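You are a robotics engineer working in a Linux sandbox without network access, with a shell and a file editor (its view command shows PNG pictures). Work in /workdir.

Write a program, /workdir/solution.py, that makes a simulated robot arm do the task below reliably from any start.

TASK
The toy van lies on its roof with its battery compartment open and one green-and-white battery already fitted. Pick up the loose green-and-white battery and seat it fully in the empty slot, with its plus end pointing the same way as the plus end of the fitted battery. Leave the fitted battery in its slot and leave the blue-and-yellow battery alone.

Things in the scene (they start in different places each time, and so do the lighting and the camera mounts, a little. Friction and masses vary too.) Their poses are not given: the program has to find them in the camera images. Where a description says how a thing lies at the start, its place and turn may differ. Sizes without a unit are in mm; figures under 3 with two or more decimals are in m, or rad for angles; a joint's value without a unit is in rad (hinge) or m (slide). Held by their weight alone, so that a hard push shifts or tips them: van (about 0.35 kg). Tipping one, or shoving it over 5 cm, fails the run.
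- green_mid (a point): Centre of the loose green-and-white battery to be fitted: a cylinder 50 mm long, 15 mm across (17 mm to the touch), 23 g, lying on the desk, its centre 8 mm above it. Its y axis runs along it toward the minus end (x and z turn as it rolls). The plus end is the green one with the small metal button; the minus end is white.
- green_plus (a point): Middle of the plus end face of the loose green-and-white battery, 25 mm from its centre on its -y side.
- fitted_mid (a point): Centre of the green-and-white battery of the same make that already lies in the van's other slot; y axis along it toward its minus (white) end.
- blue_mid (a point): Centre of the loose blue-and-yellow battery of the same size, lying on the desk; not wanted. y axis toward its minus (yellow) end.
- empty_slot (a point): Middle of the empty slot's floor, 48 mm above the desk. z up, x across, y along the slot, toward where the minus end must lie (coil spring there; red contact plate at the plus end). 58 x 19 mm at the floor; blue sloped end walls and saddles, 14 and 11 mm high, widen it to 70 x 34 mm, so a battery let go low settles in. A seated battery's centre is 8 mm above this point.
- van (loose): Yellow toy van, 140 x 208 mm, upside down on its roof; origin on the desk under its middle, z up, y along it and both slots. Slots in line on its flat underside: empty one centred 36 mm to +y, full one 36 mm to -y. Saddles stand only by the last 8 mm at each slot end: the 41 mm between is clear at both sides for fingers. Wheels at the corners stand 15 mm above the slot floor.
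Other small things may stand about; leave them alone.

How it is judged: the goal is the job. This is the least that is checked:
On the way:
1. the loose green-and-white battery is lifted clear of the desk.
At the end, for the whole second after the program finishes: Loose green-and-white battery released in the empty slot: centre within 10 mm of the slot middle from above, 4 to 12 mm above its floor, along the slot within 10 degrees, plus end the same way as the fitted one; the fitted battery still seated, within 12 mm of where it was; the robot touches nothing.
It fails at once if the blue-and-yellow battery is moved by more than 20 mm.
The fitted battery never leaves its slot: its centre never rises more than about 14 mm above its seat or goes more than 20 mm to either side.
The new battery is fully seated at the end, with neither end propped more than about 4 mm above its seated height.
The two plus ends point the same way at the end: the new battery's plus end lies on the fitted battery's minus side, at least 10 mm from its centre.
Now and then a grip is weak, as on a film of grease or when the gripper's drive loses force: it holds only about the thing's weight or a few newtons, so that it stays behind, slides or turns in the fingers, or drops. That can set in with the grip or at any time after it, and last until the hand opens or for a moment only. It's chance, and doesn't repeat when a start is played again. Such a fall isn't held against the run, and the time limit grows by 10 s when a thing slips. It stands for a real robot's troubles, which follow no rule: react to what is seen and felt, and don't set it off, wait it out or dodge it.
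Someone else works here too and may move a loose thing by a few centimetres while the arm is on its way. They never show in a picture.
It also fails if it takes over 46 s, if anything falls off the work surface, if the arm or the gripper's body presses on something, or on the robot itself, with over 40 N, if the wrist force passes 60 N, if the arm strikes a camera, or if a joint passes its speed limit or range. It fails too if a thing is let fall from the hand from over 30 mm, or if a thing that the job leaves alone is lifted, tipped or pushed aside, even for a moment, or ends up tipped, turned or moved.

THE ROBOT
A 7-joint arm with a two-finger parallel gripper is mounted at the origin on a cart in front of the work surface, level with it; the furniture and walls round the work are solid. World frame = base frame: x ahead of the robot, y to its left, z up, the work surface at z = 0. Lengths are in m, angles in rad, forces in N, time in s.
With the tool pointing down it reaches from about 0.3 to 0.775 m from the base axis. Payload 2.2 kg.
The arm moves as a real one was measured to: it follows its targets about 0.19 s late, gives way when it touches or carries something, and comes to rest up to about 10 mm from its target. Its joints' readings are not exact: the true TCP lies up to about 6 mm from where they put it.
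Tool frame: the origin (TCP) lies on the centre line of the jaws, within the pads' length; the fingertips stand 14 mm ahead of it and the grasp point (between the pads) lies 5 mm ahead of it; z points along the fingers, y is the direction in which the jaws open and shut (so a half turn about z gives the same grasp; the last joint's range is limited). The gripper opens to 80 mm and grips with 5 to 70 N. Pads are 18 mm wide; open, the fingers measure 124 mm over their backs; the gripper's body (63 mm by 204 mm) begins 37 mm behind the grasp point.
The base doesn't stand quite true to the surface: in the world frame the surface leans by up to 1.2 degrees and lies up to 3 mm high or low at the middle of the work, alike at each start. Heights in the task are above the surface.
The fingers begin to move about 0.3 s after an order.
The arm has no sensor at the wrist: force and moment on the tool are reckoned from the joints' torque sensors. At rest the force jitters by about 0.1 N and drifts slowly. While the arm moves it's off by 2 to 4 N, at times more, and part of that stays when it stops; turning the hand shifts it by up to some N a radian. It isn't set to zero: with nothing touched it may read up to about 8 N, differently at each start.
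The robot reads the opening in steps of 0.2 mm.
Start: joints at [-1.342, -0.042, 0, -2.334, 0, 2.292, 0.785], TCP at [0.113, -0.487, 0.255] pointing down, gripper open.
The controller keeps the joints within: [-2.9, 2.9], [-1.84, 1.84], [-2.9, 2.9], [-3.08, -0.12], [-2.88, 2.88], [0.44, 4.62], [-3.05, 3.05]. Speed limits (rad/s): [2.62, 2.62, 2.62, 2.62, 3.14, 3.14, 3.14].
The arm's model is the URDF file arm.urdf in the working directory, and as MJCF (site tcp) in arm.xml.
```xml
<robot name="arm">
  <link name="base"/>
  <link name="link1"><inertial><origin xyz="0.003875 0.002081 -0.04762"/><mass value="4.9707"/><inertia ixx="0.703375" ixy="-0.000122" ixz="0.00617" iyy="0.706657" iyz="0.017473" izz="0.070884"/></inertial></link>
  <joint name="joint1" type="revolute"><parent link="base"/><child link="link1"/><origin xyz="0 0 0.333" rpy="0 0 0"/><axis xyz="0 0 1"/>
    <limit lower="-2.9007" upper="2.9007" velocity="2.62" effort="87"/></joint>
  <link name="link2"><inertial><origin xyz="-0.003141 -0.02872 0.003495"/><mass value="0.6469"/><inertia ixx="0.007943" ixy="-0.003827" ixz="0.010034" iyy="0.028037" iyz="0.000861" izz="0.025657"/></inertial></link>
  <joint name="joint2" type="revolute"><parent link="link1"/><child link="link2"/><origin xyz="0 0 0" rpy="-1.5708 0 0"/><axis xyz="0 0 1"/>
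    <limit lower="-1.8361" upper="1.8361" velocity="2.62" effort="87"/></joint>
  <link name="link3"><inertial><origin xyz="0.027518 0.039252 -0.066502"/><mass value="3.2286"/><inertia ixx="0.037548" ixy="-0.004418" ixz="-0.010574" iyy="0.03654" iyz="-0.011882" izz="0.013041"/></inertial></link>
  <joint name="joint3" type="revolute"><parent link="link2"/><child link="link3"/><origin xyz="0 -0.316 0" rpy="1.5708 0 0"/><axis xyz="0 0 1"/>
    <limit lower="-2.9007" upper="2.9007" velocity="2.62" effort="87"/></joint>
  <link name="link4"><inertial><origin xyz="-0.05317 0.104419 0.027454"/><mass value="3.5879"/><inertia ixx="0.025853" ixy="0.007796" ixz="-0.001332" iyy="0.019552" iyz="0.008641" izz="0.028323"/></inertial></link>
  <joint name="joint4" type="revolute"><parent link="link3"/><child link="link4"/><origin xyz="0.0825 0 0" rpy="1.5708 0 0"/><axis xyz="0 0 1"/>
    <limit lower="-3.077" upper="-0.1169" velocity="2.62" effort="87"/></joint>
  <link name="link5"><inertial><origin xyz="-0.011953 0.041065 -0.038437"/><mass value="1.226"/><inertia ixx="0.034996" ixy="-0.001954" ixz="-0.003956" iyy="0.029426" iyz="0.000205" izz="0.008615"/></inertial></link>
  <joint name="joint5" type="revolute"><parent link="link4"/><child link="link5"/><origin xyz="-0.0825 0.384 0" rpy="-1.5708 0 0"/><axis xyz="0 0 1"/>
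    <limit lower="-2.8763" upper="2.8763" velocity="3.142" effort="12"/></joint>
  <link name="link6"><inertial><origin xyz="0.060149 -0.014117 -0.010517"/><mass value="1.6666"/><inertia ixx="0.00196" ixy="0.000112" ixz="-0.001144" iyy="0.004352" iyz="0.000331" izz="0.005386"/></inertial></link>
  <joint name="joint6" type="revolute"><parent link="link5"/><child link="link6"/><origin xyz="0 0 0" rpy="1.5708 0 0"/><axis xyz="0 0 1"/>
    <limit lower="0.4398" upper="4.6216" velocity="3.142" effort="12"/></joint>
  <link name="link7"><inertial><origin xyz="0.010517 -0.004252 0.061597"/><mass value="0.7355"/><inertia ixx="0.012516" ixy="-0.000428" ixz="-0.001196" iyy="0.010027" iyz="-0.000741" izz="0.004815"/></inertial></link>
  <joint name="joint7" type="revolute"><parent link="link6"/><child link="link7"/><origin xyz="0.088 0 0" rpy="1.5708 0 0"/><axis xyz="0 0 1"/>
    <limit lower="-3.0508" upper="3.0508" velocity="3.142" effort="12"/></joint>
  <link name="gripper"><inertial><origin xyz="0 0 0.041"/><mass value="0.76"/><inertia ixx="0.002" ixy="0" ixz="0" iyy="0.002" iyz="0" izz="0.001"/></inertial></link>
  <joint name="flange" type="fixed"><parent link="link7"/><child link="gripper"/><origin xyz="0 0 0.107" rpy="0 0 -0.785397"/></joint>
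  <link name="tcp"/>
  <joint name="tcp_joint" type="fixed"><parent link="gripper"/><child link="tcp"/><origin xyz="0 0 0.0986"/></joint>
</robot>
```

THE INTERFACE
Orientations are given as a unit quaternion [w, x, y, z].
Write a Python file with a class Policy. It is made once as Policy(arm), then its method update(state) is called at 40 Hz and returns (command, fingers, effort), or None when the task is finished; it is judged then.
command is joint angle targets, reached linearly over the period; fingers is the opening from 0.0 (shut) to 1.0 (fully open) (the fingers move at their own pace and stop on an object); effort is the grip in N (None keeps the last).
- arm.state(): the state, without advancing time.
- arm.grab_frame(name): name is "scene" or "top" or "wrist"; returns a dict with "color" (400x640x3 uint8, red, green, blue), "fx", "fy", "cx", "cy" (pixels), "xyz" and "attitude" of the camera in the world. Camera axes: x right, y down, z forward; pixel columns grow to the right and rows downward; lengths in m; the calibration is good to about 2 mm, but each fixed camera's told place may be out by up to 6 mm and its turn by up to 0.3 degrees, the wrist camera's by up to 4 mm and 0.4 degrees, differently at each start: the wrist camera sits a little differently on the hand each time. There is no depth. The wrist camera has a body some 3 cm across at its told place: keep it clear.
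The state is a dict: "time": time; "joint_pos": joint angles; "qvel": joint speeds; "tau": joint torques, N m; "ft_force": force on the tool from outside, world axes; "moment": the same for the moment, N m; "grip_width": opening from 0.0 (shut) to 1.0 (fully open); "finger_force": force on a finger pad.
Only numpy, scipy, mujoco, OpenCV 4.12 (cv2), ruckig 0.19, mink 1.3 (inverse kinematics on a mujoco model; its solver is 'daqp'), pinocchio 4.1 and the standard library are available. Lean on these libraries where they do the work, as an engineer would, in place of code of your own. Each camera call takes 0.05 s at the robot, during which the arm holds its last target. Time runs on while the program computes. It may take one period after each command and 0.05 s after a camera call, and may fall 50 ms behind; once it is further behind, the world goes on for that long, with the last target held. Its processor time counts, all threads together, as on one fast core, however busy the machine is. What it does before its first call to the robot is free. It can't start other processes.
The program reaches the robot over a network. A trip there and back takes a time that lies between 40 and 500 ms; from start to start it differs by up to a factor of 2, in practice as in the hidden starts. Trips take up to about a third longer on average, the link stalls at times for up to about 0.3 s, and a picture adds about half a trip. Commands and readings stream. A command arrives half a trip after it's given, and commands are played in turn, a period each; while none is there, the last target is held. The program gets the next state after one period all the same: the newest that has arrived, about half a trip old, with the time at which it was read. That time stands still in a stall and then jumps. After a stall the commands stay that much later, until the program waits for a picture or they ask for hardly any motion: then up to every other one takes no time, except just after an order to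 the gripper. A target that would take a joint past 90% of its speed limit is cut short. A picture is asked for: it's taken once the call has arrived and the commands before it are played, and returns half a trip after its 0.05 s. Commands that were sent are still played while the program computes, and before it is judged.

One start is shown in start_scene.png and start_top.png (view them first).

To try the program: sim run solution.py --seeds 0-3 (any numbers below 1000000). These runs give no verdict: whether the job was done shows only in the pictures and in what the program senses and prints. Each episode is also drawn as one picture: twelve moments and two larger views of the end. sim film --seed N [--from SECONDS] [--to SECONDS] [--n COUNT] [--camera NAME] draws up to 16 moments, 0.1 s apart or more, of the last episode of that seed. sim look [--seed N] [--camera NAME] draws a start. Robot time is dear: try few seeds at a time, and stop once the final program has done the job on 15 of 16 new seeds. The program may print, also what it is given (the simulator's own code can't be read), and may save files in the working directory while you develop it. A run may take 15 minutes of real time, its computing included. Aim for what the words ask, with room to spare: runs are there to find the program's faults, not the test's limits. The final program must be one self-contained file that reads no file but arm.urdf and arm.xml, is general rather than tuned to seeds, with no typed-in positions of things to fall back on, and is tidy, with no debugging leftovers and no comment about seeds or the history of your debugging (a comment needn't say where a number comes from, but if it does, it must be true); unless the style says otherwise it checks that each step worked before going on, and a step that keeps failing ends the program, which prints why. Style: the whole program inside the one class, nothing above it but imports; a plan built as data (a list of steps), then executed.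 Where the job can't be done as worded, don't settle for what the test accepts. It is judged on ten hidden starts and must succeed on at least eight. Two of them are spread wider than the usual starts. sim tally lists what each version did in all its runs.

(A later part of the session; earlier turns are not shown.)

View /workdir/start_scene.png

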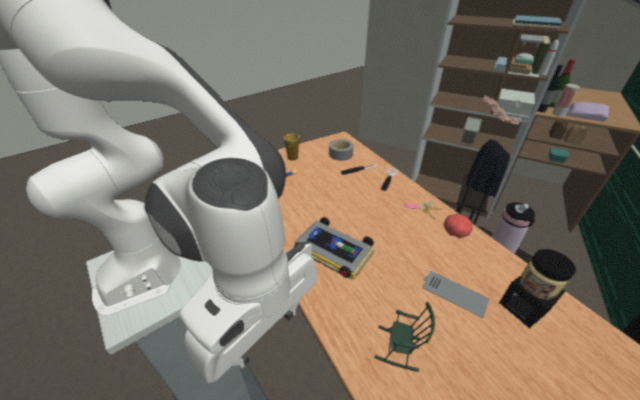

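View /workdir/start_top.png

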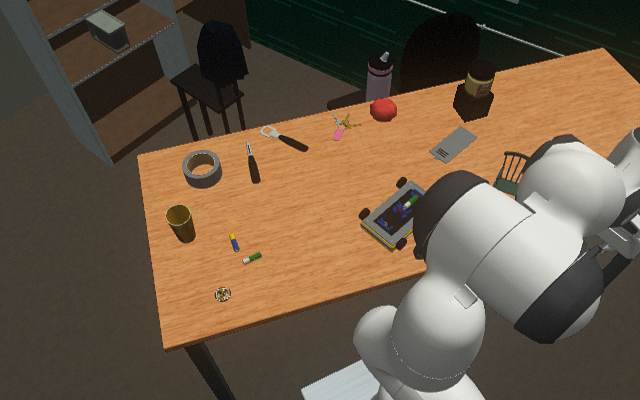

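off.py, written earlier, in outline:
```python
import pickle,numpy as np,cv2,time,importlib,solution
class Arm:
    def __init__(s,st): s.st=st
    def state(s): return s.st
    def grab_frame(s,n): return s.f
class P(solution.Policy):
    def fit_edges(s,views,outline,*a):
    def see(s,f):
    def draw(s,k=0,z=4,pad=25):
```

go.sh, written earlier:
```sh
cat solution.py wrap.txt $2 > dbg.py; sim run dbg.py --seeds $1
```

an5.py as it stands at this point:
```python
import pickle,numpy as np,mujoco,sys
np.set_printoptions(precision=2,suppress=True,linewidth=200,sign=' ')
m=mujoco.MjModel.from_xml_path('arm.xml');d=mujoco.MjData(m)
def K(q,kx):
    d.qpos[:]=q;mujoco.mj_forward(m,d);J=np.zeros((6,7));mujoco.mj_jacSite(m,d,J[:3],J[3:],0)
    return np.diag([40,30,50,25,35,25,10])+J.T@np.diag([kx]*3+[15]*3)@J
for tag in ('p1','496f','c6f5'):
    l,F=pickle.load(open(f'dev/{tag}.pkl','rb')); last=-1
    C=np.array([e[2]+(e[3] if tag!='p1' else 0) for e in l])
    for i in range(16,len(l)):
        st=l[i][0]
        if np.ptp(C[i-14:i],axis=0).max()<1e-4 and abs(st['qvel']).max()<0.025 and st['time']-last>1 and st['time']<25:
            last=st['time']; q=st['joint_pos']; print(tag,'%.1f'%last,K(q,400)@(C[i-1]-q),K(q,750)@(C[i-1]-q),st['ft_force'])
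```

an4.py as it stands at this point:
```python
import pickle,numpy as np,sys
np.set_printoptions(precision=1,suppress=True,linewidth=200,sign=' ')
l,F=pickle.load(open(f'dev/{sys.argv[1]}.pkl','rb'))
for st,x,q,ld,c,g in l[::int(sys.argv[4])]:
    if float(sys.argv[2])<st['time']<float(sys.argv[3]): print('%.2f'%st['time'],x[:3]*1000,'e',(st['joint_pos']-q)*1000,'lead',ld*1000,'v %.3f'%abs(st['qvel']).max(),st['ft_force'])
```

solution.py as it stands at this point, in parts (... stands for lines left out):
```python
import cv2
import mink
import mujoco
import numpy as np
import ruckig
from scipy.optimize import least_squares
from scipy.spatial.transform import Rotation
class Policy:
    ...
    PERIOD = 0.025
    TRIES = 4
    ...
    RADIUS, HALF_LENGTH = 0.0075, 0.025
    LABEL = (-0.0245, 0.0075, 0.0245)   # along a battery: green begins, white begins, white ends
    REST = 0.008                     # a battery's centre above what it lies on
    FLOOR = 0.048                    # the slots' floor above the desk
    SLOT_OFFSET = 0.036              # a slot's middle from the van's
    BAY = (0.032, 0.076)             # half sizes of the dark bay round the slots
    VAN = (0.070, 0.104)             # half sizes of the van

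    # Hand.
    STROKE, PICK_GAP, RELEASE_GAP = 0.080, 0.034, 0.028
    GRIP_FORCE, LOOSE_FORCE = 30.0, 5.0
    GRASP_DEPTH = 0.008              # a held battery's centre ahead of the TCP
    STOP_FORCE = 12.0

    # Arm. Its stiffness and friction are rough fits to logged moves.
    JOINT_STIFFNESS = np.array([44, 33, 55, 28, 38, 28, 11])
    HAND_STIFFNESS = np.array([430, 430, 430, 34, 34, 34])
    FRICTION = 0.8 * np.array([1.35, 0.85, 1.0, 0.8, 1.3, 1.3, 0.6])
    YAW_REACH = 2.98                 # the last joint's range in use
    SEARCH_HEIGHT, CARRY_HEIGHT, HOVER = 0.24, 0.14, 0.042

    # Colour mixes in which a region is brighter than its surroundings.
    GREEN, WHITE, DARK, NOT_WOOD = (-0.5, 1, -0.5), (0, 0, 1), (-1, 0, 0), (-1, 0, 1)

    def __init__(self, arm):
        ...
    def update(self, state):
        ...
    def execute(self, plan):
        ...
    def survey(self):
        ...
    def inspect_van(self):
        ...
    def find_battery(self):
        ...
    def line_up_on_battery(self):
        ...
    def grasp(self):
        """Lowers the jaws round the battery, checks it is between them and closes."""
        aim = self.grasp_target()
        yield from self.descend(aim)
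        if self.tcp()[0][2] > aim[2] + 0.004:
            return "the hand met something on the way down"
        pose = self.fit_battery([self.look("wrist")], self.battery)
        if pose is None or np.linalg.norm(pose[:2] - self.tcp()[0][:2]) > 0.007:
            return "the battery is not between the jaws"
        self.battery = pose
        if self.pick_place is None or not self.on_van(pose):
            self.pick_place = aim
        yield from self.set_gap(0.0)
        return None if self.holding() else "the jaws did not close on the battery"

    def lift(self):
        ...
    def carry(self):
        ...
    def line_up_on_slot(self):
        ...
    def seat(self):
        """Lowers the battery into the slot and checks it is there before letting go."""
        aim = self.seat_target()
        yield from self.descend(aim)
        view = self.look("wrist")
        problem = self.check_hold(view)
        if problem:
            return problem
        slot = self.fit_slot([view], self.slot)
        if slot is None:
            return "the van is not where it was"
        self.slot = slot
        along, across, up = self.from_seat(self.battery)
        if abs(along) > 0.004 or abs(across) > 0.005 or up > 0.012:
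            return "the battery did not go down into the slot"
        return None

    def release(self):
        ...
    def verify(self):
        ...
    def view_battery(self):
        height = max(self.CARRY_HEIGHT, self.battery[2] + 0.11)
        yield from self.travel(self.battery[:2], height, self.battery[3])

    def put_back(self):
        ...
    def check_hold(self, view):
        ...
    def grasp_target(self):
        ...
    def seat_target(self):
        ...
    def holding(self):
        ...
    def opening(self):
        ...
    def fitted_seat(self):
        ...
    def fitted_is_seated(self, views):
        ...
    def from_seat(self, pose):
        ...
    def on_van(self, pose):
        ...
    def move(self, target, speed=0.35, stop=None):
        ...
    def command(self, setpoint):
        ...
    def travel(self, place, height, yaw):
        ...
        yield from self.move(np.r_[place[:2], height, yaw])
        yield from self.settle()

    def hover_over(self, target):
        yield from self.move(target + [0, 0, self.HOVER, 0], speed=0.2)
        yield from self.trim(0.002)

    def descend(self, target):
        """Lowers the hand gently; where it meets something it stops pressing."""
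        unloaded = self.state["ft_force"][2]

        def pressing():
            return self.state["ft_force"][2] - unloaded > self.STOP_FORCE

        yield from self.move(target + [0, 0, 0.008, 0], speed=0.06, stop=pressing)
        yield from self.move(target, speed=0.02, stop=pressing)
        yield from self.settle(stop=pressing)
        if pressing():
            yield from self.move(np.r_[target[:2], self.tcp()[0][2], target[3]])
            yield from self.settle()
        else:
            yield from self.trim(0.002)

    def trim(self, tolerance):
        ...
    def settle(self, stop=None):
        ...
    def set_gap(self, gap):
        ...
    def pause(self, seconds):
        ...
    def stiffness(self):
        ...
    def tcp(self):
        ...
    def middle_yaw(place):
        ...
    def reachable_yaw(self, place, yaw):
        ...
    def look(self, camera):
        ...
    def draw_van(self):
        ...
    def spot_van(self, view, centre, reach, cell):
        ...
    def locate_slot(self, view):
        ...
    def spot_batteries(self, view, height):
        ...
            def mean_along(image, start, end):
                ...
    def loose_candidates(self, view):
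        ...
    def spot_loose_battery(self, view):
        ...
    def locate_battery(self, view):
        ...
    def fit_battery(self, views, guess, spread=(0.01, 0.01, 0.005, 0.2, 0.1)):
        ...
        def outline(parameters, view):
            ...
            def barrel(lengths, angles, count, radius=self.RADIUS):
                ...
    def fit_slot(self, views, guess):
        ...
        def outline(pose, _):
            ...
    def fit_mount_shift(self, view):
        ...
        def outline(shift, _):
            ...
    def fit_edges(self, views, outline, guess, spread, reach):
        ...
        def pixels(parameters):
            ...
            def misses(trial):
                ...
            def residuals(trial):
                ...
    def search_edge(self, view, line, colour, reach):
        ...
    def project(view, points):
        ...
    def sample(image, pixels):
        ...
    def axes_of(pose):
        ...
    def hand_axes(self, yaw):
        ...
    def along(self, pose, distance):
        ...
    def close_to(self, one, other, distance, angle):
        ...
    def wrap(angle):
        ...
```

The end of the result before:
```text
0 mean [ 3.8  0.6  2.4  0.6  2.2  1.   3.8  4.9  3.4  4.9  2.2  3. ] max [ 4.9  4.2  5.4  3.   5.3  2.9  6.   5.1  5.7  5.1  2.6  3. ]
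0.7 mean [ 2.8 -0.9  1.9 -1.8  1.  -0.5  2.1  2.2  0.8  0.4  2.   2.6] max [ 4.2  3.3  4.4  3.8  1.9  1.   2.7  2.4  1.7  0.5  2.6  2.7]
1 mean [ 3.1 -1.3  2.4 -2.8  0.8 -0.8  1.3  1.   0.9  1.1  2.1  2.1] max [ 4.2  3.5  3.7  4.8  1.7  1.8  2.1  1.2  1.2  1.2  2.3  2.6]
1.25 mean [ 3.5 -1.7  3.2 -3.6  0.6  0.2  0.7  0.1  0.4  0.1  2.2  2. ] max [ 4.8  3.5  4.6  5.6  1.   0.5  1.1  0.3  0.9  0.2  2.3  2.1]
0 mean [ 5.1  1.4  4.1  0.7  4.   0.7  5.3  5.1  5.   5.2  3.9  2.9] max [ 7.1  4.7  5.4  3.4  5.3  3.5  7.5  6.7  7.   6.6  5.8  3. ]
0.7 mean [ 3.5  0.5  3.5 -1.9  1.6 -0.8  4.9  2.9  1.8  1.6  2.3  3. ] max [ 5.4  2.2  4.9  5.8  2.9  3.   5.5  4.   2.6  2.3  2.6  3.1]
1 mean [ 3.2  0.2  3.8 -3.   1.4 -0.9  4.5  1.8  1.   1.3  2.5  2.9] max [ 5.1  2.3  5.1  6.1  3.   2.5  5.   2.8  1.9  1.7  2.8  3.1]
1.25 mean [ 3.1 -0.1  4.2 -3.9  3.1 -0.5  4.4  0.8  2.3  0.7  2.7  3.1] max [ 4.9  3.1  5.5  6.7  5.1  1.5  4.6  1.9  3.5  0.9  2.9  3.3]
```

```bash
cd /workdir; python3 - <<'E'
s=open('solution.py').read()
s=s.replace("FRICTION = 0.8 * np.array([1.35, 0.85, 1.0, 0.8, 1.3, 1.3, 0.6])","FRICTION = np.array([1.15, 0.75, 0.85, 0.75, 1.1, 1.1, 0.5])")
a=s.index("    def descend("); b=s.index("    def trim(")
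s=s[:a]+'''    def touch_down(self, target, overshoot, clearance):
        """Lowers the hand past a target until it rests lightly on something, then eases off."""
        unloaded = self.state["ft_force"][2]

        def pressing():
            return self.state["ft_force"][2] - unloaded > self.STOP_FORCE

        yield from self.move(target + [0, 0, 0.006, 0], speed=0.06, stop=pressing)
        yield from self.move(target - [0, 0, overshoot, 0], speed=0.03, stop=pressing)
        yield from self.settle(stop=pressing)
        self.touch = self.tcp()[0][2] - target[2], self.state["ft_force"][2] - unloaded
        yield from self.move(np.r_[target[:2], self.tcp()[0][2] + clearance, target[3]], speed=0.03)
        yield from self.settle()

'''+s[b:]
s=s.replace('''        yield from self.descend(aim)
        if self.tcp()[0][2] > aim[2] + 0.004:''','''        yield from self.touch_down(aim, 0.006, 0.002)
        if self.tcp()[0][2] > aim[2] + 0.010:''')
s=s.replace('''        yield from self.descend(aim)
        view''','''        yield from self.touch_down(aim, 0.004, 0.0)
        view''')
s=s.replace("yield from self.descend(aim)","yield from self.touch_down(aim, 0.004, 0.0)")
s=s.replace("STOP_FORCE = 12.0","STOP_FORCE = 8.0")
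s=s.replace("yield from self.travel(self.battery[:2], height, self.battery[3])","yield from self.travel(self.along(self.battery, -0.04), height, self.battery[3])")
open('solution.py','w').write(s)
s=open('wrap.txt').read()
s=s.replace("s.lead.copy()","np.linalg.solve(s.stiffness(),s.push)").replace("                return r\n            return g","                if n in('grasp','seat') and hasattr(s,'touch'): print('     touch dz %.1f F %.1f'%(s.touch[0]*1000,s.touch[1]),'tcp',s.tcp()[0]*1000)\n                return r\n            return g")
open('wrap.txt','w').write(s)
E
sh go.sh 1-2
```

```text
seed 1: ran (25.04 s, 0.61 s of it while the program computed)
  peaks (forces smoothed over 0.04 s; joint_speed as a share of its limit): {'wrist_N': 9.27, 'joint_speed': 0.54}
  printed:
    tag 75ea
    0.0 survey: err [ 0.  0. -0.] Fz -1.2 w 79.9 slot [ 539.9 -185.1   48.   120.     0. ] bat [514.7   6.9   8.   83.    0. ]   
    3.7 inspect van: err [2.8 2.4 1.2] Fz -2.6 w 79.9 slot [ 547.4 -199.2   51.4  122.3    0.3] bat [514.7   6.9   8.   83.    0. ]   
    5.7 find battery: err [ 4.3  4.3 -5.4] Fz -1.0 w 79.9 slot  bat [523.3  -2.6   4.7  87.1  -0.4]   
    8.4 line up on battery: err [1.7 2.6 2. ] Fz -0.4 w 33.9 slot  bat [523.5  -3.3   5.6  87.2  -0.6]   
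    12.1 grasp: err [ 1.5 -0.5  1.2] Fz -2.3 w 15.9 slot  bat [523.4  -4.4   5.3  87.   -1.6]   [1.  2.5 2.7]
         touch dz 4.9 F 8.1 tcp [525.   -3.8  21.7]
    13.2 lift: err [11.2 -0.5 -0.2] Fz -0.2 w 15.9 slot  bat [533.4  -2.2 133.7  87.5  -0.2] [ 1.6  0.9 14.1  0.4 -0.2]  
    15.1 carry: err [ 0.5 -2.5  1.4] Fz -0.0 w 15.9 slot [ 548.3 -196.2   49.3  122.3   -0. ] bat [ 569.7 -234.   146.6  122.9   -0.6] [ 1.   0.8 15.   0.9 -0.6]  
    17.4 line up on slot: err [1.7 0.1 0.8] Fz -2.4 w 15.9 slot [ 549.2 -195.    49.8  122.3   -0.2] bat [ 550.1 -195.7  101.4  122.7   -0.5] [ 1.3  0.9 14.6  1.2 -0.4]  
    19.8 seat: err [0.8 2.7 0.7] Fz -1.2 w 15.9 slot [ 548.9 -194.4   50.1  122.5   -0.4] bat [ 550.5 -193.    56.4  122.1   -1.4] [ 0.5  1.  15.1  0.8 -1.6] [ 0.3 -2.2 -1.7] 
         touch dz -2.2 F 13.6 tcp [ 549.9 -194.    71.5]
    21.5 release: err [  2.5   2.  -24.3] Fz -1.7 w 28.0 slot  bat [ 550.5 -193.    56.4  122.1   -1.4]   
    23.4 verify: err [-0.2 -2.7  2.6] Fz -0.6 w 68.0 slot [ 547.  -196.    50.4  122.5    0.7] bat [ 548.3 -192.4   58.1  123.1    1. ]  [ 2.5 -3.  -0.3] 
    Battery seated after 23.4 s.
seed 2: ran (27.27 s, 0.53 s of it while the program computed)
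  peaks (forces smoothed over 0.04 s; joint_speed as a share of its limit): {'wrist_N': 8.09, 'joint_speed': 0.39}; upsets: ['green was moved 19 mm at 5.5 s']
  printed:
    tag 5b13
    0.0 survey: err [0. 0. 0.] Fz -4.3 w 79.9 slot [ 618.8 -288.3   48.    60.     0. ] bat [569.7 119.8   8.  157.1   0. ]   
    3.5 inspect van: err [2.9 2.6 1.8] Fz -3.9 w 79.9 slot [ 613.9 -290.9   48.    63.1   -0.1] bat [569.7 119.8   8.  157.1   0. ]   
    6.4 find battery: err [-0.8  2.2  0.7] Fz -5.3 w 79.9 slot  bat [584.9 110.9   1.9 159.7   0.1]   
    9.0 line up on battery: err [ 0.4  2.6 -0.5] Fz -5.4 w 33.9 slot  bat [585.1 111.3   3.6 159.8  -0. ]   
    12.9 grasp: err [-0.2  1.2  1.2] Fz -3.6 w 15.9 slot  bat [584.6 111.3   4.7 160.2  -0. ]   [ 2.5 -0.   1.9]
         touch dz 5.4 F 8.0 tcp [585.  112.6  20.2]
    14.0 lift: err [ 9.8  3.2 -4.4] Fz -4.6 w 15.9 slot  bat [589.4 116.6 134.3 159.7   2.1] [ 3.8  1.  13.6 -0.   2.4]  
    16.6 carry: err [ 0.7 -0.9  1.9] Fz -4.7 w 15.9 slot [ 613.3 -289.9   49.2   63.1   -0.3] bat [ 599.  -324.3  148.4   64.7    2.3] [ 3.8  0.3 13.8  1.5  2.1]  
    19.2 line up on slot: err [2.6 3.6 0.3] Fz -4.9 w 15.9 slot [ 613.8 -289.6   49.8   63.2   -0.9] bat [ 616.3 -286.9  100.7   63.1    1.4] [ 3.4  0.5 14.   1.3  1.4]  
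    21.8 seat: err [1.  3.3 0.4] Fz -4.3 w 15.9 slot [ 613.4 -289.    50.1   63.1   -1. ] bat [ 614.9 -286.8   59.2   62.7    0.9] [ 3.   0.5 14.3  0.9  0.9] [ 2.5 -0.3  1.1] 
         touch dz 0.1 F 0.9 tcp [ 612.7 -289.1   73.5]
    23.6 release: err [  2.5   2.5 -27.4] Fz -5.8 w 28.0 slot  bat [ 614.9 -286.8   59.2   62.7    0.9]   
    25.5 verify: err [ 2.5 -4.   3.1] Fz -2.8 w 68.0 slot [ 613.1 -288.9   50.6   63.    -0.1] bat [ 614.6 -288.3   56.8   61.8   -0.5]  [ 1.2 -1.1 -1.8] 
    Battery seated after 25.5 s.
seed 1 drawn, picture: /workdir/pics/film_6_1.png
seed 2 drawn, picture: /workdir/pics/film_6_2.png
2 run
```

View /workdir/pics/film_6_1.png

```bash
cd /workdir; cat > fr.py <<'E'
import pickle,sys,cv2,numpy as np
from off import sheet
ims=[]
for tag in sys.argv[2:]:
    l,F=pickle.load(open(f'dev/{tag}.pkl','rb'))
    for f in F:
        if f['name']=='wrist' and (sys.argv[1]=='all' or f['step'] in sys.argv[1].split(',')):
            im=f['color'][...,::-1].copy()
            if sys.argv[1]!='all': im=cv2.resize(im[100:,240:540],None,fx=1.5,fy=1.5,interpolation=cv2.INTER_CUBIC)
            else: im=cv2.resize(im,(450,281),interpolation=cv2.INTER_AREA)
            cv2.putText(im,f"{tag} {f['step']} {f['st']['time']:.1f}",(3,14),0,.5,(255,255,255),1); ims.append(im)
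sheet(ims,'m.png')
E
python3 fr.py "grasp,lift,line up on slot,seat,verify" 75ea 5b13; cat > an6.py <<'E'
import pickle,numpy as np,sys,mujoco
np.set_printoptions(precision=1,suppress=True,linewidth=200,sign=' ')
m=mujoco.MjModel.from_xml_path('arm.xml');d=mujoco.MjData(m)
l,F=pickle.load(open(f'dev/{sys.argv[1]}.pkl','rb'))
for st,x,q,ld,c,g in l[::int(sys.argv[4])]:
    d.qpos[:]=st['joint_pos'];mujoco.mj_kinematics(m,d)
    if float(sys.argv[2])<st['time']<float(sys.argv[3]): print('%.2f'%st['time'],c,x[:3]*1000,'tcp',d.site_xpos[0]*1000,'v %.3f'%abs(st['qvel']).max(),st['ft_force'],'w %.1f'%(80*st['grip_width']),'ff %.1f'%st['finger_force'])
E
python3 an6.py 75ea 5.7 12.2 4;python3 an6.py 75ea 17.4 21 4
```

View /workdir/m.png

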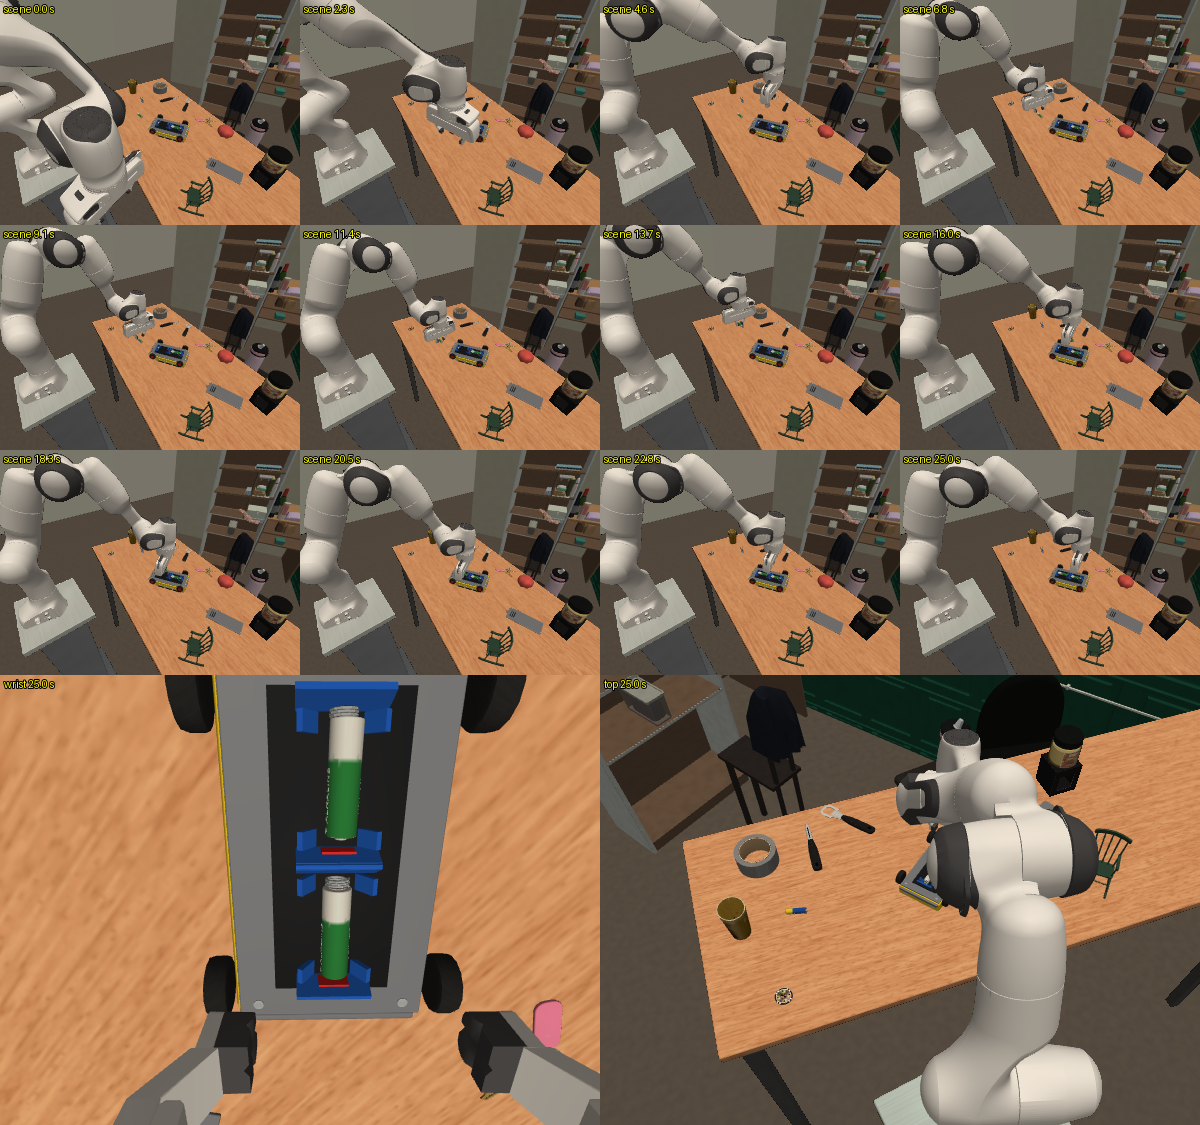

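```text
5.99 line up on battery [510.1 -32.1 138. ] tcp [514.3 -28.6 135. ] v 0.001 [-4.   2.4 -0.8] w 79.9 ff 0.0
6.08 line up on battery [511.6 -28.8 128.8] tcp [514.3 -28.6 135.1] v 0.001 [-3.6  2.4 -0.6] w 79.9 ff 0.0
6.20 line up on battery [514.3 -22.7 111.6] tcp [514.3 -28.6 135. ] v 0.000 [-3.9  2.5 -0.8] w 79.9 ff 0.0
6.30 line up on battery [517.4 -15.7  91.7] tcp [514.3 -28.6 135.1] v 0.004 [-4.1  2.5 -0.8] w 79.9 ff 0.0
6.39 line up on battery [520.5  -8.9  72.6] tcp [514.8 -28.5 133.9] v 0.142 [-4.7  2.3  1. ] w 77.8 ff 0.0
6.50 line up on battery [522.6  -4.3  59.5] tcp [516.3 -25.9 125.9] v 0.340 [-1.7  1.1  0.8] w 68.4 ff 0.0
6.61 line up on battery [523.3  -2.7  55. ] tcp [516.9 -19.6 108.9] v 0.454 [-2.5  1.8 -0.6] w 57.7 ff 0.0
6.71 line up on battery [523.3  -2.6  54.7] tcp [517.  -12.   88.9] v 0.521 [-3.8  3.2 -0.9] w 47.9 ff 0.0
6.80 line up on battery [523.3  -2.6  54.7] tcp [517.6  -5.8  71.7] v 0.459 [-0.9  3.1 -1.9] w 38.8 ff 0.0
6.90 line up on battery [523.3  -2.6  54.7] tcp [518.9  -1.6  58.4] v 0.285 [-2.   2.7 -3. ] w 34.6 ff 0.0
7.00 line up on battery [523.3  -2.6  54.7] tcp [520.5  -0.6  52.4] v 0.105 [-0.7  2.6 -0.7] w 34.1 ff 0.0
7.10 line up on battery [523.3  -2.6  54.7] tcp [522.5  -0.6  51.9] v 0.035 [-3.   1.3 -1.3] w 33.9 ff 0.0
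7.19 line up on battery [523.3  -2.6  54.7] tcp [523.9  -0.6  52.8] v 0.025 [-3.3  1.5 -1.3] w 33.9 ff 0.0
7.28 line up on battery [523.3  -2.6  54.7] tcp [524.7  -0.6  53.2] v 0.009 [-3.7  1.7 -1.1] w 33.9 ff 0.0
7.40 line up on battery [523.3  -2.6  54.7] tcp [524.9  -0.6  53.3] v 0.002 [-3.7  1.8 -0.8] w 33.9 ff 0.0
7.50 line up on battery [523.3  -2.6  54.7] tcp [524.9  -0.7  53.3] v 0.038 [-4.4  2.3 -0.9] w 33.9 ff 0.0
7.60 line up on battery [523.3  -2.6  54.7] tcp [525.2  -1.6  54.1] v 0.075 [-3.2  2.8 -1.4] w 33.9 ff 0.0
7.69 line up on battery [523.3  -2.6  54.7] tcp [525.6  -3.3  55. ] v 0.050 [-2.   2.7 -1.4] w 33.9 ff 0.0
7.80 line up on battery [523.3  -2.6  54.7] tcp [525.8  -4.5  55.6] v 0.019 [-1.6  2.4  0. ] w 33.9 ff 0.0
7.88 line up on battery [523.3  -2.6  54.7] tcp [525.9  -4.7  55.8] v 0.006 [-1.8  2.2 -0.4] w 33.9 ff 0.0
8.00 line up on battery [523.3  -2.6  54.7] tcp [525.9  -4.3  55.9] v 0.006 [-1.1  1.8  0.1] w 33.9 ff 0.0
8.11 line up on battery [523.3  -2.6  54.7] tcp [525.3  -3.7  55.8] v 0.069 [-1.7  1.9 -0.1] w 33.9 ff 0.0
8.19 line up on battery [523.3  -2.6  54.7] tcp [525.   -2.3  56.1] v 0.063 [-1.5  2.8 -0.4] w 33.9 ff 0.0
8.28 line up on battery [523.3  -2.6  54.7] tcp [525.   -0.7  56.5] v 0.037 [-3.3  2.2 -0.6] w 33.9 ff 0.0
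8.61 grasp [523.3  -2.6  54.6] tcp [525.   -0.5  56.7] v 0.004 [-3.4  2.2 -0.4] w 33.9 ff 0.0
8.72 grasp [523.3  -2.7  51.6] tcp [525.   -0.6  56.7] v 0.001 [-3.5  2.  -0.5] w 33.9 ff 0.0
8.81 grasp [523.4  -2.8  45.7] tcp [525.   -0.7  56.7] v 0.001 [-3.4  2.2 -0.5] w 33.9 ff 0.0
8.92 grasp [523.4  -2.9  39.7] tcp [525.   -0.7  56.7] v 0.023 [-3.8  2.1 -0.3] w 33.9 ff 0.0
9.02 grasp [523.4  -3.   33.7] tcp [525.   -0.7  55.2] v 0.070 [-2.7  1.4 -1.2] w 33.9 ff 0.0
9.10 grasp [523.5  -3.2  27.7] tcp [524.6  -0.7  52.2] v 0.107 [-2.4  1.2 -0.6] w 33.9 ff 0.0
9.22 grasp [523.5  -3.3  22. ] tcp [523.4  -1.3  45.4] v 0.145 [-2.1  3.5 -0.4] w 33.9 ff 0.0
9.32 grasp [523.5  -3.3  19.6] tcp [522.6  -2.2  39.6] v 0.159 [-3.   3.8 -0.1] w 33.9 ff 0.0
9.38 grasp [523.5  -3.3  19.5] tcp [522.3  -2.8  35.4] v 0.164 [-3.2  2.3 -1.6] w 33.9 ff 0.0
9.53 grasp [523.5  -3.3  17.2] tcp [522.2  -3.7  26.8] v 0.152 [-2.8  3.5 -0.6] w 33.9 ff 0.0
9.62 grasp [523.5  -3.3  14.2] tcp [522.2  -3.8  22.4] v 0.100 [-2.5  3.6 -0.1] w 33.9 ff 0.0
9.72 grasp [523.5  -3.3  11.2] tcp [522.4  -3.8  20. ] v 0.049 [-2.4  3.5  0. ] w 33.9 ff 0.0
9.80 grasp [523.5  -3.3   8.3] tcp [523.   -3.8  19. ] v 0.039 [-4.4  2.3  0.3] w 33.9 ff 0.0
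9.92 grasp [523.5  -3.3   7.6] tcp [523.2  -3.8  18.5] v 0.001 [-8.2  2.1  6.6] w 34.1 ff 3.7
10.02 grasp [523.5  -3.3   7.6] tcp [523.2  -3.8  18.5] v 0.001 [-8.2  2.1  6.2] w 34.1 ff 3.5
10.12 grasp [523.5  -3.3   7.6] tcp [523.2  -3.8  18.5] v 0.001 [-8.2  2.1  7.7] w 34.1 ff 4.1
10.21 grasp [523.5  -3.3   9.2] tcp [523.2  -3.8  18.5] v 0.001 [-8.1  2.1  7.6] w 34.1 ff 4.1
10.32 grasp [523.5  -3.3  12.2] tcp [523.1  -3.8  18.5] v 0.001 [-8.1  2.   7.6] w 34.1 ff 4.1
10.41 grasp [523.5  -3.3  15.2] tcp [523.2  -3.8  18.5] v 0.001 [-8.1  2.1  7.6] w 34.1 ff 4.1
10.52 grasp [523.5  -3.3  18.2] tcp [523.2  -3.8  18.6] v 0.002 [-7.1  2.1  5.2] w 34.1 ff 2.9
10.61 grasp [523.5  -3.3  20.4] tcp [523.2  -3.8  18.6] v 0.001 [-6.3  2.2  2.8] w 34.1 ff 1.9
10.72 grasp [523.5  -3.3  20.5] tcp [523.2  -3.8  18.7] v 0.002 [-4.6  2.1 -0. ] w 34.1 ff 0.5
10.82 grasp [523.5  -3.3  20.5] tcp [523.4  -3.8  19. ] v 0.013 [-2.8  2.4 -1. ] w 33.9 ff 0.0
10.91 grasp [523.5  -3.3  20.5] tcp [524.   -3.8  19.9] v 0.024 [-2.5  2.6 -1.5] w 33.9 ff 0.0
11.03 grasp [523.5  -3.3  20.5] tcp [524.7  -3.8  21.2] v 0.015 [-1.7  3.3 -1.8] w 33.9 ff 0.0
11.36 grasp [523.5  -3.3  20.5] tcp [525.   -3.8  21.7] v 0.000 [-2.   2.7 -2.3] w 33.9 ff 0.0
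11.45 grasp [523.5  -3.3  20.5] tcp [525.   -3.8  21.7] v 0.001 [-2.   2.6 -2.3] w 33.9 ff 0.0
11.56 grasp [523.5  -3.3  20.5] tcp [525.   -3.8  21.7] v 0.000 [-1.9  2.6 -2.3] w 33.9 ff 0.0
11.64 grasp [523.5  -3.3  20.5] tcp [525.   -3.8  21.7] v 0.001 [-1.8  2.5 -2.3] w 33.9 ff 0.0
11.74 grasp [523.5  -3.3  20.5] tcp [525.   -3.8  21.7] v 0.001 [-1.8  2.5 -2.4] w 33.2 ff 0.0
11.85 grasp [523.5  -3.3  20.5] tcp [525.   -3.8  21.7] v 0.001 [-1.9  2.3 -2.4] w 24.8 ff 0.0
11.96 grasp [523.5  -3.3  20.5] tcp [525.   -3.8  21.7] v 0.002 [-1.9  2.3 -2.3] w 15.9 ff 30.0
12.05 grasp [523.5  -3.3  20.5] tcp [525.   -3.9  21.7] v 0.001 [-1.9  2.1 -2.4] w 15.9 ff 30.0
12.14 lift [523.5  -3.3  20.6] tcp [525.   -3.8  21.7] v 0.001 [-1.9  2.2 -2.4] w 15.9 ff 30.0
17.73 seat [ 548.2 -197.4  113.1] tcp [ 549.8 -197.5  115.9] v 0.001 [-4.   1.6 -2.1] w 15.9 ff 30.0
17.84 seat [ 548.4 -197.3  107.5] tcp [ 549.8 -197.5  115.9] v 0.001 [-4.1  1.9 -2. ] w 15.9 ff 30.0
17.93 seat [ 548.5 -197.2  101.5] tcp [ 549.9 -197.5  116. ] v 0.001 [-4.1  2.  -2. ] w 15.9 ff 30.0
18.04 seat [ 548.7 -197.    95.5] tcp [ 549.5 -197.4  115.1] v 0.033 [-4.2  1.8 -1.6] w 15.9 ff 30.0
18.13 seat [ 548.8 -196.9   89.5] tcp [ 549.  -197.2  112.3] v 0.079 [-3.2  0.4 -0.7] w 15.9 ff 30.0
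18.23 seat [ 549.  -196.7   83.5] tcp [ 548.8 -196.7  107.7] v 0.116 [-5.3 -1.  -0.4] w 15.9 ff 30.0
18.33 seat [ 549.1 -196.6   79.5] tcp [ 548.7 -195.7  101. ] v 0.131 [-5.1  0.6 -0.3] w 15.9 ff 30.0
18.44 seat [ 549.1 -196.6   79. ] tcp [ 548.5 -194.6   93.8] v 0.133 [-6.   0.8 -1.2] w 15.9 ff 30.0
18.53 seat [ 549.1 -196.6   77.4] tcp [ 548.3 -193.7   87.9] v 0.128 [-3.9  1.2 -0.7] w 15.9 ff 30.0
18.63 seat [ 549.1 -196.6   74.4] tcp [ 548.2 -193.3   82.4] v 0.102 [-3.2  1.4 -1.2] w 15.9 ff 30.0
18.73 seat [ 549.1 -196.6   71.4] tcp [ 548.  -193.2   79.2] v 0.054 [-3.3 -0.  -2. ] w 15.9 ff 30.0
18.83 seat [ 549.1 -196.6   69.2] tcp [ 548.4 -193.3   77.6] v 0.030 [-3.6  0.4 -1.3] w 15.9 ff 30.0
18.93 seat [ 549.1 -196.6   69.1] tcp [ 548.8 -193.5   76.5] v 0.038 [-3.8 -0.7 -0.3] w 15.9 ff 30.0
19.02 seat [ 549.1 -196.6   69.1] tcp [ 548.9 -193.5   74.7] v 0.052 [-4.3 -0.2 -1.4] w 15.9 ff 30.0
19.14 seat [ 549.1 -196.6   69.1] tcp [ 548.8 -193.5   71.7] v 0.051 [-4.2  0.4 -0.6] w 15.9 ff 30.0
19.23 seat [ 549.1 -196.6   69.5] tcp [ 549.  -193.6   71. ] v 0.015 [-3.7  0.3 -0.3] w 15.9 ff 30.0
19.33 seat [ 549.1 -196.6   70.8] tcp [ 549.2 -193.7   70.9] v 0.001 [-3.6  0.9  0.1] w 15.9 ff 30.0
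19.44 seat [ 549.1 -196.6   70.8] tcp [ 549.2 -193.7   71. ] v 0.001 [-3.2  0.9 -0.4] w 15.9 ff 30.0
19.54 seat [ 549.1 -196.6   70.8] tcp [ 549.5 -193.8   71.2] v 0.010 [-3.6  0.5 -1.4] w 15.9 ff 30.0
19.64 seat [ 549.1 -196.6   70.8] tcp [ 549.8 -193.9   71.4] v 0.006 [-4.   0.9 -1.1] w 15.9 ff 30.0
19.74 seat [ 549.1 -196.6   70.8] tcp [ 550.  -194.    71.5] v 0.001 [-4.6  0.6 -1.1] w 15.9 ff 30.0
20.08 release [ 549.1 -196.6   70.8] tcp [ 549.9 -194.    71.5] v 0.001 [-4.6  0.5 -1.3] w 15.9 ff 30.0
20.18 release [ 549.1 -196.6   70.8] tcp [ 550.  -194.    71.5] v 0.001 [-4.8  0.6 -1.2] w 15.9 ff 30.0
20.26 release [ 549.1 -196.6   70.8] tcp [ 550.  -194.    71.5] v 0.001 [-4.8  0.5 -1.3] w 15.9 ff 30.0
20.38 release [ 549.1 -196.6   70.8] tcp [ 550.  -194.    71.5] v 0.001 [-4.5  0.6 -1.3] w 15.9 ff 30.0
20.47 release [ 549.1 -196.6   70.8] tcp [ 549.9 -194.    71.5] v 0.002 [-4.7  0.5 -1.3] w 16.8 ff 0.3
20.57 release [ 549.1 -196.6   70.8] tcp [ 550.  -194.    71.6] v 0.002 [-4.3  0.3 -0.8] w 24.3 ff 0.0
20.68 release [ 549.1 -196.6   70.8] tcp [ 550.1 -194.    71.7] v 0.001 [-4.5 -0.3 -0.4] w 27.6 ff 0.0
20.77 release [ 549.1 -196.6   70.8] tcp [ 550.1 -194.    71.7] v 0.001 [-4.7 -0.3 -0.2] w 28.0 ff 0.0
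20.88 release [ 549.1 -196.6   70.8] tcp [ 550.1 -194.    71.7] v 0.001 [-4.7 -0.4 -0.3] w 28.0 ff 0.0
20.98 release [ 549.1 -196.6   71.8] tcp [ 550.1 -194.    71.7] v 0.001 [-4.5 -0.4 -0.3] w 28.0 ff 0.0
```

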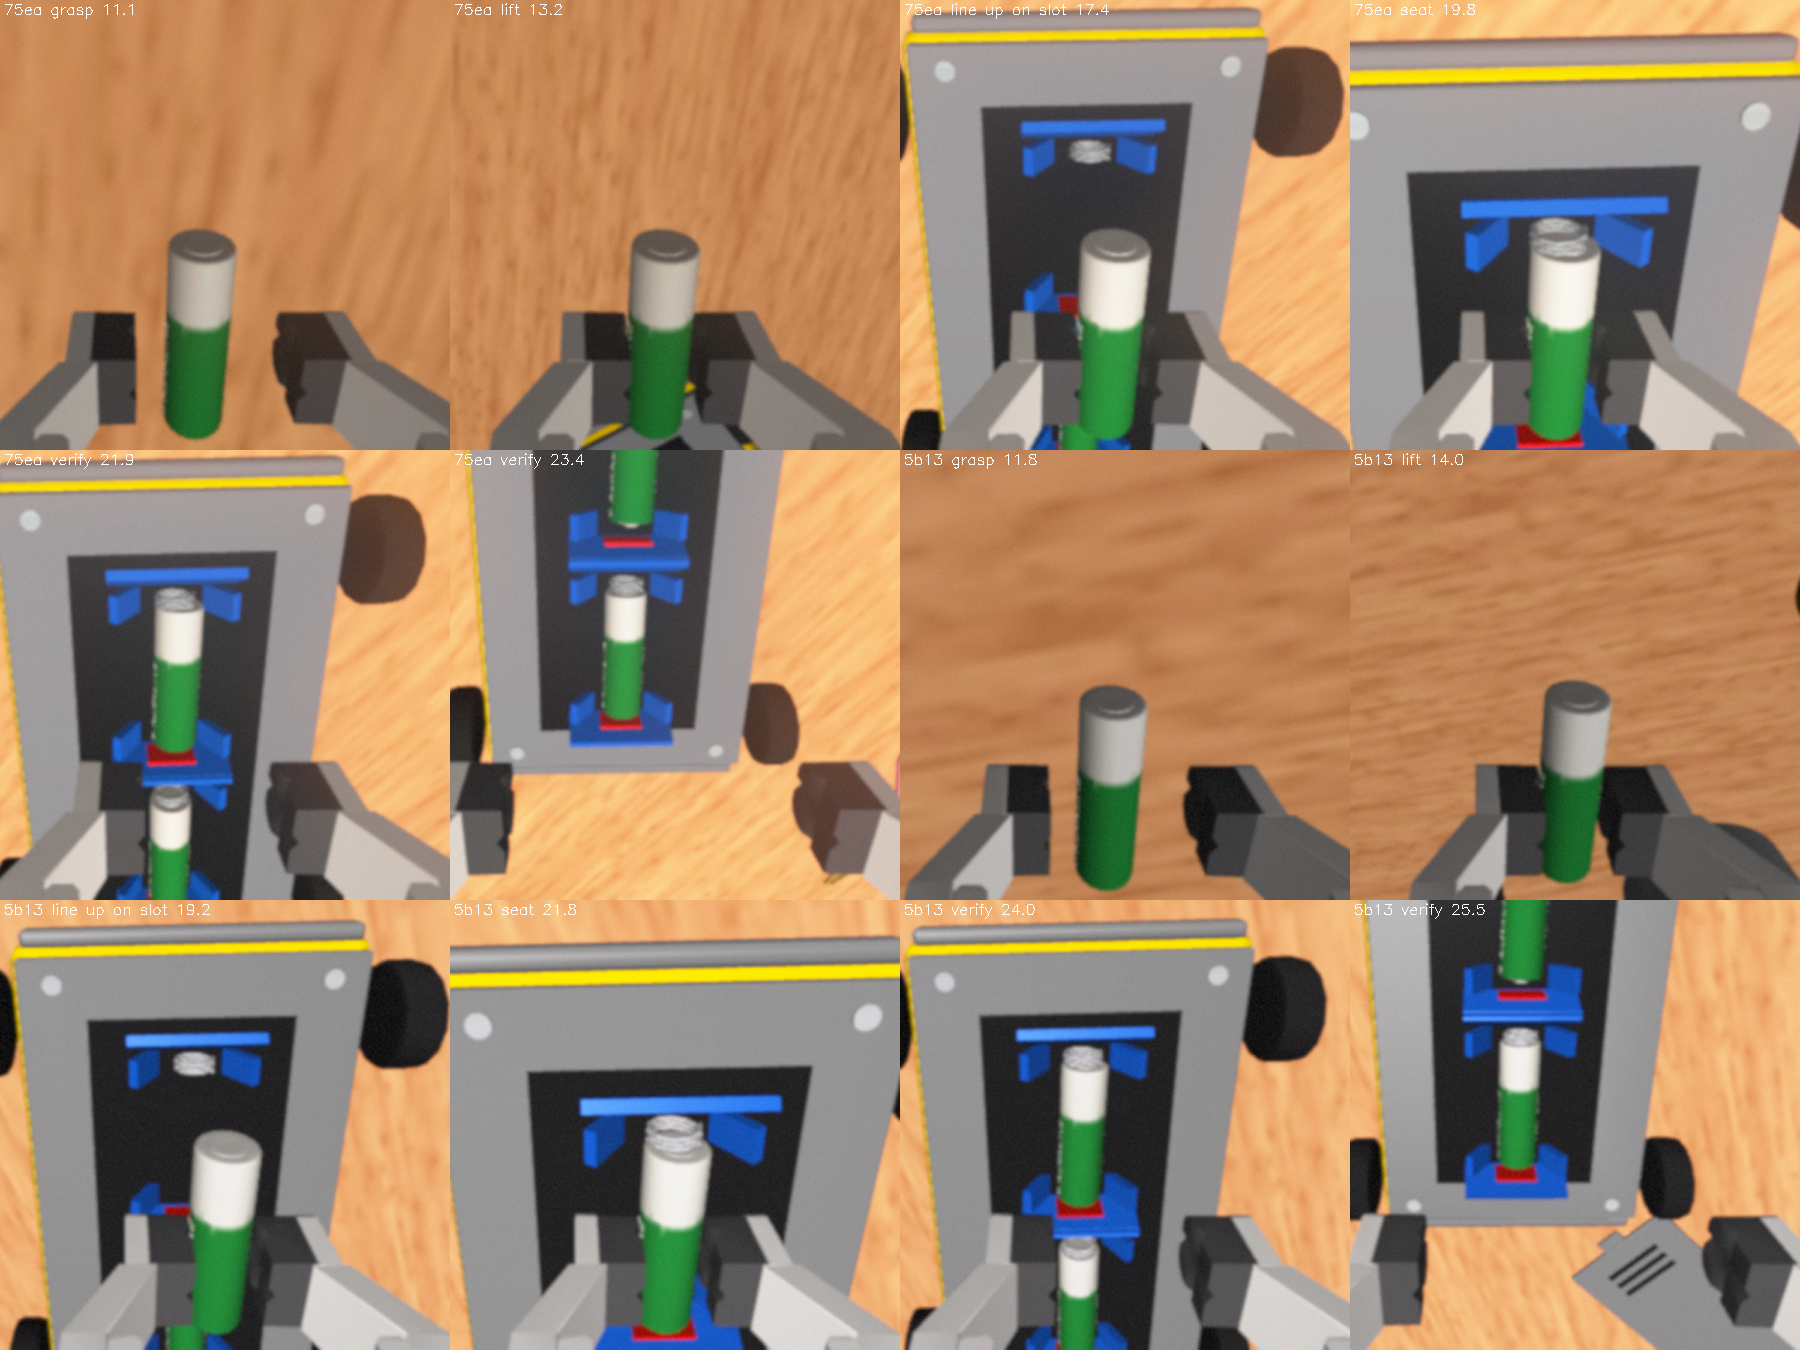

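```bash
cd /workdir; cat > t4.py <<'E'
from off import *
from scipy.optimize import least_squares
for tag,pose,steps in (('75ea',[.5235,-.003,.007,1.52,0],('find battery','line up on battery','grasp')),('5b13',[.585,.111,.005,2.79,0],('find battery','line up on battery','grasp')),
    ('75ea',[.5483,-.1924,.058,2.14,0],('verify',)),('5b13',[.6146,-.2883,.057,1.08,0],('verify',))):
    l,F=pickle.load(open(f'dev/{tag}.pkl','rb'))
    p=P(Arm(F[0]['st'])); p.verbose=False
    V=[(f['step'],p.see(f)) for f in F if f['name']=='wrist']; V=[v for s,v in V if s in steps]
    def arcs(v,pose):
        q=p.fit_battery([v],pose,(0.01,0.01,1e-6,0.1,1e-5)); _,o,par=p.last
        out=[]
        for k in (1,0,2):
            line,c=o(par,v)[k]; e,n,seen=p.search_edge(v,line,c,0.003); ax=p.axes_of(q)[:,0]
            px=p.project(v,line); d=p.project(v,line+0.001*ax)-px
            out.append(np.median((((e-px)*n).sum(1)/(d*n).sum(1))[seen]))
        o=np.array(out)+1000*np.array(p.LABEL)
        return o+1000*(q[:3]-pose[:3])@ax
    print(tag,steps)
    for dz in (-0.002,0,0.002,0.004):
        po=np.array(pose); po[2]+=dz
        print(' z',po[2],*[f"{arcs(v,po).round(1)}{np.diff(arcs(v,po)).round(1)}" for v in V])
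E
python3 t4.py
```

```text
75ea ('find battery', 'line up on battery', 'grasp')
 z 0.005 [-24.1   8.2  24.8][32.3 16.6] [-25.6   7.1  23.9][32.7 16.8] [-27.    6.2  23.5][33.2 17.3]
 z 0.007 [-23.3   8.7  25.2][32.  16.4] [-23.8   8.4  24.9][32.2 16.5] [-24.4   8.1  24.9][32.5 16.8]
 z 0.009000000000000001 [-22.5   9.2  25.5][31.7 16.3] [-21.9   9.7  25.9][31.6 16.3] [-21.8   9.9  26.2][31.7 16.3]
Traceback (most recent call last):
  File "/workdir/t4.py", line 20, in <module>
    print(' z',po[2],*[f"{arcs(v,po).round(1)}{np.diff(arcs(v,po)).round(1)}" for v in V])
                          ~~~~^^^^^^
  File "/workdir/t4.py", line 12, in arcs
    line,c=o(par,v)[k]; e,n,seen=p.search_edge(v,line,c,0.003); ax=p.axes_of(q)[:,0]
                                                                   ~~~~~~~~~^^^
  File "/workdir/solution.py", line 704, in axes_of
    (cos_yaw, cos_pitch), (sin_yaw, sin_pitch) = np.cos(pose[3:5]), np.sin(pose[3:5])
                                                        ~~~~^^^^^
TypeError: 'NoneType' object is not subscriptable
```

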